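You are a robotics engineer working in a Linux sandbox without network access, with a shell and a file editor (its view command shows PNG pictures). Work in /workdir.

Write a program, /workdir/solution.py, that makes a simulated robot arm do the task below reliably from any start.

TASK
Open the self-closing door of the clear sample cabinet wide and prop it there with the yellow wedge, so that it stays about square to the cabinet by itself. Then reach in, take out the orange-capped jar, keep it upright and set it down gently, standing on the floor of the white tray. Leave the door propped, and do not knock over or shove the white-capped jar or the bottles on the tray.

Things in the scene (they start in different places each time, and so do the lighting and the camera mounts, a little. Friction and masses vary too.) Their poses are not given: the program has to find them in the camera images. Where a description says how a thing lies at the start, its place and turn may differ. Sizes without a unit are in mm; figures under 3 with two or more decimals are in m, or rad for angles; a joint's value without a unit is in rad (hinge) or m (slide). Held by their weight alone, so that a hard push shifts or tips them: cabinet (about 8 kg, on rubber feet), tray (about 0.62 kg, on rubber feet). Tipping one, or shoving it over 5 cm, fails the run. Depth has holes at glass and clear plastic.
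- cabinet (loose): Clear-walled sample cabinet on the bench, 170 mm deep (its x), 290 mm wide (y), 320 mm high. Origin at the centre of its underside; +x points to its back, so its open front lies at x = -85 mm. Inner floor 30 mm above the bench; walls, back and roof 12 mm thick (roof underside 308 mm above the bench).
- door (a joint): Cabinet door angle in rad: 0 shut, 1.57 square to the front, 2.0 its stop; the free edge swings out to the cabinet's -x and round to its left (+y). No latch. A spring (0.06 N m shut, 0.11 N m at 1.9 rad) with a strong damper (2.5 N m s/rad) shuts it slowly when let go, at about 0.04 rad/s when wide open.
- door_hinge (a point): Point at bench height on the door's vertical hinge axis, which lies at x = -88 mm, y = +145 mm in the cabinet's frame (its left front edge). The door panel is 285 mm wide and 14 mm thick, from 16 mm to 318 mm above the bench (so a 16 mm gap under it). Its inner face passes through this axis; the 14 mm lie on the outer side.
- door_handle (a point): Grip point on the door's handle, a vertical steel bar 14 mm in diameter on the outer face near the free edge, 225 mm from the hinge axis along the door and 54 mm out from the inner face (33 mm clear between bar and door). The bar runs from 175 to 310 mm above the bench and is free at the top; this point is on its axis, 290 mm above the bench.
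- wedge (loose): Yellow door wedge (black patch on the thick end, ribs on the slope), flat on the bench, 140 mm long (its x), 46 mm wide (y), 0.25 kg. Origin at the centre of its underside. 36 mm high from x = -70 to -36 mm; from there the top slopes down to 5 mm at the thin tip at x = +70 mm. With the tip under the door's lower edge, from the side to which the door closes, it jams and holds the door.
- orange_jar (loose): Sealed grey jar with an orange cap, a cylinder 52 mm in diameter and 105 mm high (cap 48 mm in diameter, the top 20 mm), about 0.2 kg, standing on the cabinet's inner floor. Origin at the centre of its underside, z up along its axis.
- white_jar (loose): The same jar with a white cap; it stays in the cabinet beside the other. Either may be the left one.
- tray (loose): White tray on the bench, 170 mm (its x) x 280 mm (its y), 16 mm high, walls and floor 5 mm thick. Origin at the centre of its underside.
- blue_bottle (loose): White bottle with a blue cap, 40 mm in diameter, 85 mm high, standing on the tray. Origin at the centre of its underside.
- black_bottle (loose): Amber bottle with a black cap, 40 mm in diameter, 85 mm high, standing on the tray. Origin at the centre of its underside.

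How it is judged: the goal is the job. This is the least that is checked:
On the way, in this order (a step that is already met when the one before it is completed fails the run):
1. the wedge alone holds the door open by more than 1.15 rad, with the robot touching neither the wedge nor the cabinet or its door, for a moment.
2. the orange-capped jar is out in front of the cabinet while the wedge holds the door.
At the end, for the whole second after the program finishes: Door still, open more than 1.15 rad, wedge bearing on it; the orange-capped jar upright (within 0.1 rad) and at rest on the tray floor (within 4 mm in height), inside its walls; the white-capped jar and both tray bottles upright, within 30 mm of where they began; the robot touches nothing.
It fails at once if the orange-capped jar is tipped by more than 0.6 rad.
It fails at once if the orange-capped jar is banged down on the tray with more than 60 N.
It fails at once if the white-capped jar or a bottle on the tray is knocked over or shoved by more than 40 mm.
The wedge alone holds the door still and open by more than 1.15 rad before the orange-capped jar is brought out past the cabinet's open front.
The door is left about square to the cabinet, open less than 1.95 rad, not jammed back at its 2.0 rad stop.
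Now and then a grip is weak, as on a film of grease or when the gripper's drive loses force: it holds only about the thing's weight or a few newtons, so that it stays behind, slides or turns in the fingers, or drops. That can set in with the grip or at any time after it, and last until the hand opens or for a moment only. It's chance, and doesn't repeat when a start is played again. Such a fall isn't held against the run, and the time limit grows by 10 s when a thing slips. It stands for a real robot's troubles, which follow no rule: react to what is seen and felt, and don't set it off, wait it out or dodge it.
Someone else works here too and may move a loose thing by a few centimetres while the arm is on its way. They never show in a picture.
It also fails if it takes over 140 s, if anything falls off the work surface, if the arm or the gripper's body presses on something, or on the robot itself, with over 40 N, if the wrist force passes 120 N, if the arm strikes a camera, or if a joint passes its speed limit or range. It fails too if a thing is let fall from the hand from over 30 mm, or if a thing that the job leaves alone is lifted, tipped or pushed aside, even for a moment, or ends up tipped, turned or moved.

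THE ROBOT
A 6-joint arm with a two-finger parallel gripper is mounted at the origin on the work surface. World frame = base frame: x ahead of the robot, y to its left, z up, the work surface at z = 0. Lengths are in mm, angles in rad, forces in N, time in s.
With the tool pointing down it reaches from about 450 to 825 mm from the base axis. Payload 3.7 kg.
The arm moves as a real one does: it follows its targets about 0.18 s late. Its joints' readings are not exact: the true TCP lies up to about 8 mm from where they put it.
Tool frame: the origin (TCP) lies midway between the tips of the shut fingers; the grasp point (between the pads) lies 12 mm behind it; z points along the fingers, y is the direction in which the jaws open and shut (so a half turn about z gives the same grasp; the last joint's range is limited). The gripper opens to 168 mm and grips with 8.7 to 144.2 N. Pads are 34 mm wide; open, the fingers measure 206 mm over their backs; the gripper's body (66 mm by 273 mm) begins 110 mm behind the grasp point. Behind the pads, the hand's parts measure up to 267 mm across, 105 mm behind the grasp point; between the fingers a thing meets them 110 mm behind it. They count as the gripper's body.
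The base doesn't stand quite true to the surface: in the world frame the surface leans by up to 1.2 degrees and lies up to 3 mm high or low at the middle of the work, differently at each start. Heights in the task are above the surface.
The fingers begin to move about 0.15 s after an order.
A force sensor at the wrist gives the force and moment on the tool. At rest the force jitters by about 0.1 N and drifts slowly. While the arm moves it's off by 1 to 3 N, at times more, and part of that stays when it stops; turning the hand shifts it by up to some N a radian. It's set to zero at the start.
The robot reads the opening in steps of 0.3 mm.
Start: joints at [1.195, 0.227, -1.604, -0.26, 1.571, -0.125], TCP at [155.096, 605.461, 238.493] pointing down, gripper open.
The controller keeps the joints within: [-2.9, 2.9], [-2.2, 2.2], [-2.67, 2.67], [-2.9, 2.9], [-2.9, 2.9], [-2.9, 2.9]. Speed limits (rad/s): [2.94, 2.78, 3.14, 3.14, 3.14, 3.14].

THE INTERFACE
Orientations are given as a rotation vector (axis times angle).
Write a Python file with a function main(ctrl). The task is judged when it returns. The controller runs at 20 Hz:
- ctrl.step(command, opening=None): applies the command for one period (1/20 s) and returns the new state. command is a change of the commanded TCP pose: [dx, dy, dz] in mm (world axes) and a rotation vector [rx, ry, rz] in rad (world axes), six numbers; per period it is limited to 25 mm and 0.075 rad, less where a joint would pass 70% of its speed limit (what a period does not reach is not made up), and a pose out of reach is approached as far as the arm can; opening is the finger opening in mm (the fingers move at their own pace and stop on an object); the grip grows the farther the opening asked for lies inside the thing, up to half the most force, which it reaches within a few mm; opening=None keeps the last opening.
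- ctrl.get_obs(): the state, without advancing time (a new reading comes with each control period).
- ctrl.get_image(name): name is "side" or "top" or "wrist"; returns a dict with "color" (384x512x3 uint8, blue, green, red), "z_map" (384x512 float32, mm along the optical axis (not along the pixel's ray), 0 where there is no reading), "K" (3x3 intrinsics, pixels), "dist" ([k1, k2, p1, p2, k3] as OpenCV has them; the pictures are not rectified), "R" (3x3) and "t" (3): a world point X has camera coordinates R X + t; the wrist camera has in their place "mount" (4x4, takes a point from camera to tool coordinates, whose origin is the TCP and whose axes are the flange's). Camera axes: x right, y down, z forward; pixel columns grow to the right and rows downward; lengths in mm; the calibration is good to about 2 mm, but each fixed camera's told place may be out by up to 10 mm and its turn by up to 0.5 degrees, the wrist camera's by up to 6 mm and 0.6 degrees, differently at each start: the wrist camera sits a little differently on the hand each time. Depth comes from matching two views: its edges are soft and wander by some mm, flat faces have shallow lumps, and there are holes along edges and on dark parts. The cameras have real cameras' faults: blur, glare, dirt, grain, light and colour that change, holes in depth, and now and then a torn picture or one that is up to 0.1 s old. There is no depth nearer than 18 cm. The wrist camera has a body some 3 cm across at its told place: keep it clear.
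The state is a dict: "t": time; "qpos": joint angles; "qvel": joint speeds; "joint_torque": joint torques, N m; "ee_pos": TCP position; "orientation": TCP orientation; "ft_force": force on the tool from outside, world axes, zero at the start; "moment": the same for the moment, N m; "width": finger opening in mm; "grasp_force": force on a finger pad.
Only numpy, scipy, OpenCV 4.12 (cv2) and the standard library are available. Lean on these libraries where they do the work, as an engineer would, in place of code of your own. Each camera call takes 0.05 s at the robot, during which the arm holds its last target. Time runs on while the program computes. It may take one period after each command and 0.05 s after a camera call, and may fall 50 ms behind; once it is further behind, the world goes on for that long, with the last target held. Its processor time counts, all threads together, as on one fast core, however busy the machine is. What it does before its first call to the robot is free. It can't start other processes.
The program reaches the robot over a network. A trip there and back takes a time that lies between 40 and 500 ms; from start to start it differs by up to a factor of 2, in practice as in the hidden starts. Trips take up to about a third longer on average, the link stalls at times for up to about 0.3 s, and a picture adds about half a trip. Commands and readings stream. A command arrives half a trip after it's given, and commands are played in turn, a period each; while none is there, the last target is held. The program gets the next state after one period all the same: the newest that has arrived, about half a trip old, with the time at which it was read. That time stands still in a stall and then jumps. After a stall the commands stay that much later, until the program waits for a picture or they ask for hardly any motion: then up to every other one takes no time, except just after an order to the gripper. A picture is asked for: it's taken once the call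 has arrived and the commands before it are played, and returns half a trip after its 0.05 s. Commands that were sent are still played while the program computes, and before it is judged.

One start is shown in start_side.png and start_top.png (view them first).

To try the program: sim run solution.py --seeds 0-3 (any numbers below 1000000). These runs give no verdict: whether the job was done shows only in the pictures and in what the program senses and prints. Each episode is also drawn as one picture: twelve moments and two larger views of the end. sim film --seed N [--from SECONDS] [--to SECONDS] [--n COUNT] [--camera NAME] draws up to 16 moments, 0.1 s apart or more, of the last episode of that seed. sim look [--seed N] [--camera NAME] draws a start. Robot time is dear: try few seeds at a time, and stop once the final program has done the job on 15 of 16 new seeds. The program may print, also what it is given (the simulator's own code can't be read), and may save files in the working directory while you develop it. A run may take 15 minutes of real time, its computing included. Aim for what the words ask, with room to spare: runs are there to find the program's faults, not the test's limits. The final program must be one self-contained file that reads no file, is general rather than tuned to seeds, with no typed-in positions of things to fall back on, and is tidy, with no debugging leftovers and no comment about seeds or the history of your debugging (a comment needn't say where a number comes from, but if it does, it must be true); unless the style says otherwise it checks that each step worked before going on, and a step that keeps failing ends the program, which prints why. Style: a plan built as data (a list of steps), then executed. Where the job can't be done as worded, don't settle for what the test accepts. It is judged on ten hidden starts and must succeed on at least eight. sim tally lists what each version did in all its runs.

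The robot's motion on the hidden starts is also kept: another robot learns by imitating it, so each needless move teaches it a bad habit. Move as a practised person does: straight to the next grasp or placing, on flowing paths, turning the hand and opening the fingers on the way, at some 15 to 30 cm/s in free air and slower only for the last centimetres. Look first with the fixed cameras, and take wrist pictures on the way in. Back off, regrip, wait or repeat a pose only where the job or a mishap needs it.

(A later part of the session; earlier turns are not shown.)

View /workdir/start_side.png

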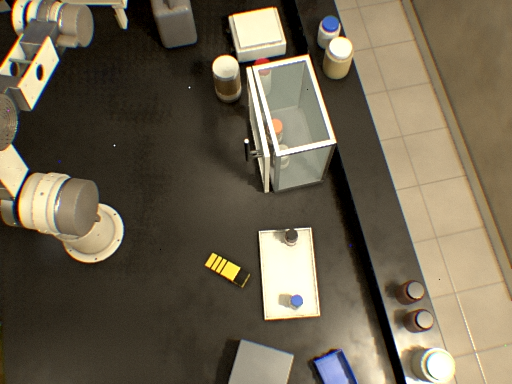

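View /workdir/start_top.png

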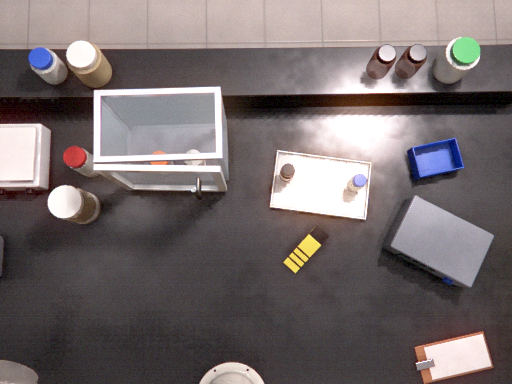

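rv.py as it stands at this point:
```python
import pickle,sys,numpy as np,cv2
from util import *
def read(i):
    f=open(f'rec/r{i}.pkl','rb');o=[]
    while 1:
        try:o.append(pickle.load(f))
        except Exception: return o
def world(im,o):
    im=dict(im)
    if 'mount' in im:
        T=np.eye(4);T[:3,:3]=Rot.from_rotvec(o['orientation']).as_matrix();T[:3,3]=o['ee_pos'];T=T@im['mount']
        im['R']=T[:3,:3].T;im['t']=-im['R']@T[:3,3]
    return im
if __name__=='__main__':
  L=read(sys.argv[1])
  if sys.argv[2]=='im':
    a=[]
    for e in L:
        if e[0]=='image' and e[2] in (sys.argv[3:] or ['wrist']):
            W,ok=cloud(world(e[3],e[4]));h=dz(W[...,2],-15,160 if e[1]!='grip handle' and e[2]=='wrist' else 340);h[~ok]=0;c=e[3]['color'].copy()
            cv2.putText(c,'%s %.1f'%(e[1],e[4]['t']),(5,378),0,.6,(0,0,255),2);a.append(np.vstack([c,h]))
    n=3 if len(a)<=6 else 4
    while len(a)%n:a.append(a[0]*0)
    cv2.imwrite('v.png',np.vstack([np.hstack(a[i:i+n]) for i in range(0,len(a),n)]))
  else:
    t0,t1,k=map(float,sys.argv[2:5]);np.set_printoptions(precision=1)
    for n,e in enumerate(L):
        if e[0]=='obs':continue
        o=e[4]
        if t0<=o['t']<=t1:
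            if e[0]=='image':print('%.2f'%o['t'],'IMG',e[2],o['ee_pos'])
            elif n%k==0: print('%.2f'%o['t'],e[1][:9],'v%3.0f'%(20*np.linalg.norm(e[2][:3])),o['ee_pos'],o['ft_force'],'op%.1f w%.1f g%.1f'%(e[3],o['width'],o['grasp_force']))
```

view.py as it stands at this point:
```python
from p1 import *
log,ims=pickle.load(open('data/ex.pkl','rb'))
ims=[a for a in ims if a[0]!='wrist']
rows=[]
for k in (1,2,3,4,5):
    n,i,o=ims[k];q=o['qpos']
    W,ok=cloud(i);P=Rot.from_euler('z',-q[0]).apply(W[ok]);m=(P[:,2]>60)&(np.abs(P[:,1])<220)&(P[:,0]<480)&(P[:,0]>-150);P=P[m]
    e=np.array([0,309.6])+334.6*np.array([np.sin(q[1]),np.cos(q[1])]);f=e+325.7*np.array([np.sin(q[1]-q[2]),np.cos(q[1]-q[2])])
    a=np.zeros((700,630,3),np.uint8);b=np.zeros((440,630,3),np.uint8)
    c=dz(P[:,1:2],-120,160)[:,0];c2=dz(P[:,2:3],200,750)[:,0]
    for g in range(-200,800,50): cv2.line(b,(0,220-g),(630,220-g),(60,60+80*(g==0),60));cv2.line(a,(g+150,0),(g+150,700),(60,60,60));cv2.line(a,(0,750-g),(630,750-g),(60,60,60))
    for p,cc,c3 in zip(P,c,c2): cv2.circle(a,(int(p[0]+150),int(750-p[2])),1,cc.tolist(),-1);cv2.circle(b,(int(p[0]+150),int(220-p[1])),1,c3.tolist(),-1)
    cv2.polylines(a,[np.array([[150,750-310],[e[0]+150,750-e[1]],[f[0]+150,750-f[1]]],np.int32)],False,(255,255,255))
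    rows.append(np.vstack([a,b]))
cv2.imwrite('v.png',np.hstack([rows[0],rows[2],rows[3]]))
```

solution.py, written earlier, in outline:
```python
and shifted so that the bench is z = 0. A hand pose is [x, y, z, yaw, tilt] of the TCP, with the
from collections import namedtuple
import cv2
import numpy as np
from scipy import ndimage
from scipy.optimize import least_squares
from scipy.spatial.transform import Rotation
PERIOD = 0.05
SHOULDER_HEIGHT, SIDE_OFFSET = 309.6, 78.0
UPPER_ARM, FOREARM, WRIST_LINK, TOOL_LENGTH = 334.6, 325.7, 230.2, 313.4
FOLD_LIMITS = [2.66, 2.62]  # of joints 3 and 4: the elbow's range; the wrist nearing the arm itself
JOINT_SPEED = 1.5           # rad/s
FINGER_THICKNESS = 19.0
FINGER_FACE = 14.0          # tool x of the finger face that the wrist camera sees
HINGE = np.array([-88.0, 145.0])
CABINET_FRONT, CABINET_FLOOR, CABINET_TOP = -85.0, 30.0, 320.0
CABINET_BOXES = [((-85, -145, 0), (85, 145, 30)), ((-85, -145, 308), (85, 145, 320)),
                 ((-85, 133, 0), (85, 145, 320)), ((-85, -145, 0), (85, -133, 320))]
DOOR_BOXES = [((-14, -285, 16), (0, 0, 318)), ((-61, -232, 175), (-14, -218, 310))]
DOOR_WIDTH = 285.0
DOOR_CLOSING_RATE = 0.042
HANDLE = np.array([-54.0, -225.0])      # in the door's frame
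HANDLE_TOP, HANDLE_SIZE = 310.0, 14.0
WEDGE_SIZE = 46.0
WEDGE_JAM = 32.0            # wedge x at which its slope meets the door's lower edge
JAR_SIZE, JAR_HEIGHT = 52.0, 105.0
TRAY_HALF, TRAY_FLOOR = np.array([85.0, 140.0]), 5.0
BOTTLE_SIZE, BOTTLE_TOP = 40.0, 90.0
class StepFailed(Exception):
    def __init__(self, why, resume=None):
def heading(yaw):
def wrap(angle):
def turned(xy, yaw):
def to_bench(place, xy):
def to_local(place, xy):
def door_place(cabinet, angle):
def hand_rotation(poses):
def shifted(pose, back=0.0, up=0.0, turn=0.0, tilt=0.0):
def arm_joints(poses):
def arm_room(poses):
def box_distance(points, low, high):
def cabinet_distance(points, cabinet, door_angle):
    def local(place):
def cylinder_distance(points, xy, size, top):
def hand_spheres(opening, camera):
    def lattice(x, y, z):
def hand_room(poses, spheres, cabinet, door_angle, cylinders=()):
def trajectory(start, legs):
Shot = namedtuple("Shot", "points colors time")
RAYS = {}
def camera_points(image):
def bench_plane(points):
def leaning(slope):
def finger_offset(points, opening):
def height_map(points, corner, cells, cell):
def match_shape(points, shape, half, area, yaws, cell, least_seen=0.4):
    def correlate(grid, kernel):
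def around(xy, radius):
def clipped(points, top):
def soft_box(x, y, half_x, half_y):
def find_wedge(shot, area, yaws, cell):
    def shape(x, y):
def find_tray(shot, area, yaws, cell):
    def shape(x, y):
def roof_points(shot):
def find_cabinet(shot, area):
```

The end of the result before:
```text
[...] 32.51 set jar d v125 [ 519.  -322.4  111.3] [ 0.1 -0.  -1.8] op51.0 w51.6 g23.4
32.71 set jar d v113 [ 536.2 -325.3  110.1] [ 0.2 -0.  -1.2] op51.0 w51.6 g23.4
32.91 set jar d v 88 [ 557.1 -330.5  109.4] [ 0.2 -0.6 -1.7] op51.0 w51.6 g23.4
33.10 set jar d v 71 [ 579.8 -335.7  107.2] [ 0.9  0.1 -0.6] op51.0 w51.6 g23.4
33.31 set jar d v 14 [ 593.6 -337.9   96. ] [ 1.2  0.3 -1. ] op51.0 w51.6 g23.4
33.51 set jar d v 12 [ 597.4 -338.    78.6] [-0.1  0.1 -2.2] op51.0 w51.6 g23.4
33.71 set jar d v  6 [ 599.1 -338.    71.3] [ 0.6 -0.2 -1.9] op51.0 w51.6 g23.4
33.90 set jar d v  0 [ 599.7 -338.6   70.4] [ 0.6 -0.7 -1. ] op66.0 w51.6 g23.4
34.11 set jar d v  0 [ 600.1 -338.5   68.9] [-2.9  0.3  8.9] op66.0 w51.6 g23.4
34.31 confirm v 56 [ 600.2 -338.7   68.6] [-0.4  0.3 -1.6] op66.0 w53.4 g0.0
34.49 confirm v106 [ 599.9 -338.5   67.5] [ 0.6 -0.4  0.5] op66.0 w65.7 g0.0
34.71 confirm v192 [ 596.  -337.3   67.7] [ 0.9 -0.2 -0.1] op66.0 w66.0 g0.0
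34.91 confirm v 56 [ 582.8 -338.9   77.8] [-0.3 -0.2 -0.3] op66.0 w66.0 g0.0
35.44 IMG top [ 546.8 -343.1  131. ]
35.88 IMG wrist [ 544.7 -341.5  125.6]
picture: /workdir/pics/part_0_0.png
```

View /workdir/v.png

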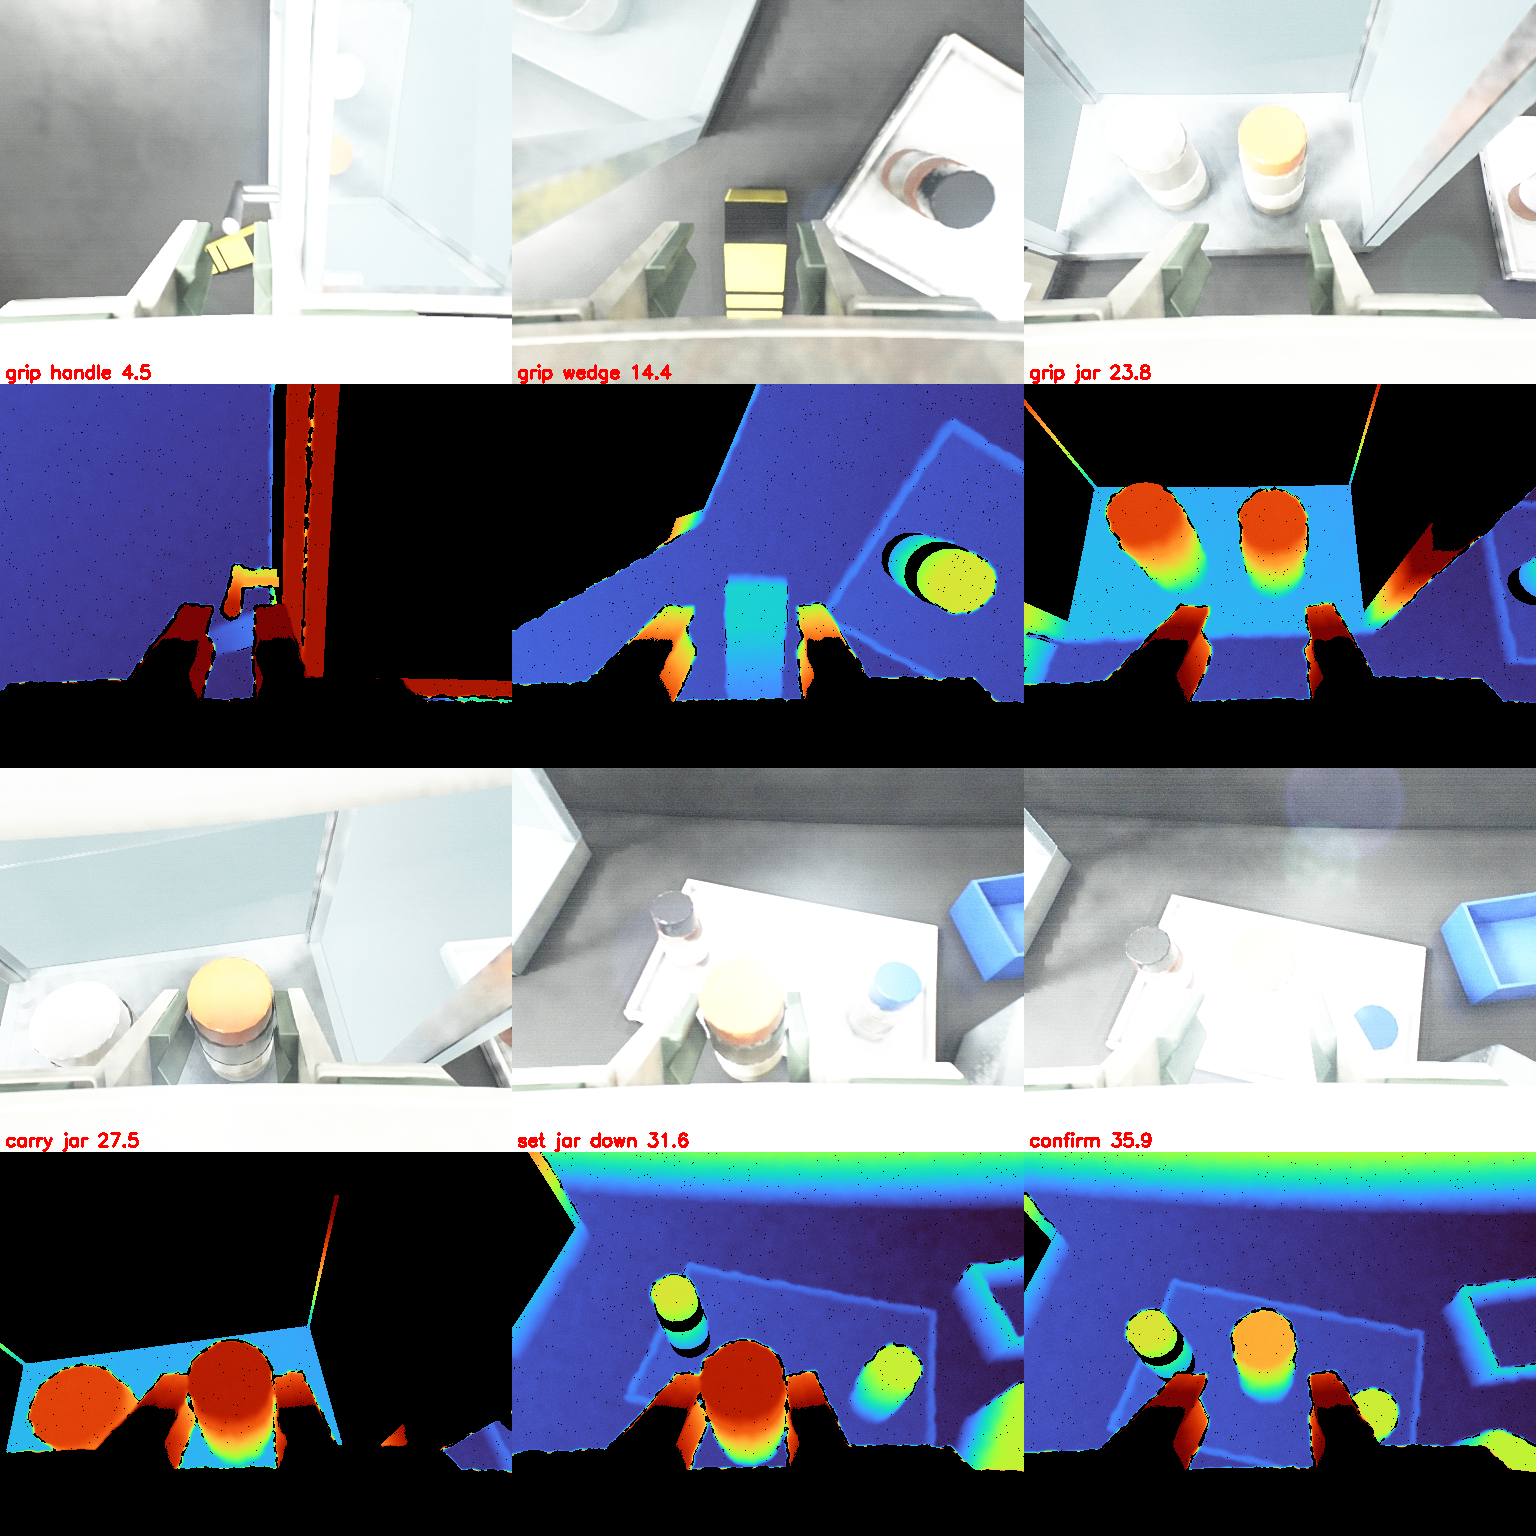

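```bash
cd /workdir; cat > view.py <<'E'
from rv import *
import solution as S
L=read(0)
import matplotlib
E
python3 view.py 2>&1 | tail -1; cat > replay.py <<'E'
# replay a recording's pictures through the current program (arm poses come from the recording)
from rv import *
import solution as S
def shots(i):
    L=read(i);ims=[e for e in L if e[0]=='image']
    class C:
        k=0;o=L[0][1]
        def get_obs(s):return s.o
        def get_image(s,n): s.o=s.e[4];return s.e[3]
        def step(s,*a):return s.o
    c=C();j=S.Job(c);it=iter(ims[:2])
    g=c.get_image
    def gi(n): c.e=next(it);return g(n)
    c.get_image=gi;j.survey();c.get_image=g
    return j,c,ims[2:]
E
cat > view.py <<'E'
from replay import *
j,c,ims=shots(0)
for e in ims:
    if e[2]=='wrist':
        c.e=e;s=j.robot.look(0)
        if e[1]=='grip jar':break
cab=np.array([684.62,51.11,-0.127]);P=np.c_[S.to_local(cab,s.points[:,:2]),s.points[:,2]]
print(np.median(P[(np.abs(P[:,0]-30)<20)&(np.abs(P[:,1])<100)&(P[:,2]<40),2]))
P[:,2]+=30-np.median(P[(np.abs(P[:,0]-30)<20)&(np.abs(P[:,1])<100)&(P[:,2]<40),2])
im=np.zeros((1100,1500,3),np.uint8);k=4
P=P[np.argsort(P[:,2])];col=dz(P[:,2:3],-10,200)[:,0]
for p,cc in zip(P,col): cv2.circle(im,(int(750-k*p[1]),int(400-k*p[0])),1,cc.tolist(),-1)
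for y in(-145,-133,133,145):cv2.line(im,(750-k*y,0),(750-k*y,1100),(255,255,255))
for x in(-85,73):cv2.line(im,(0,400-k*x),(1500,400-k*x),(255,255,255))
for xy in([-30.9,-51.07],[-25.47,37.88]):
  for r in(24,26):cv2.circle(im,(int(750-k*xy[1]),int(400-k*xy[0])),k*r,(255,255,255))
cv2.imwrite('v.png',im)
E
python3 view.py
```

View /workdir/v.png

View /workdir/pics/part_0_0.png

```text
ModuleNotFoundError: No module named 'matplotlib'
18.58712868937137
```

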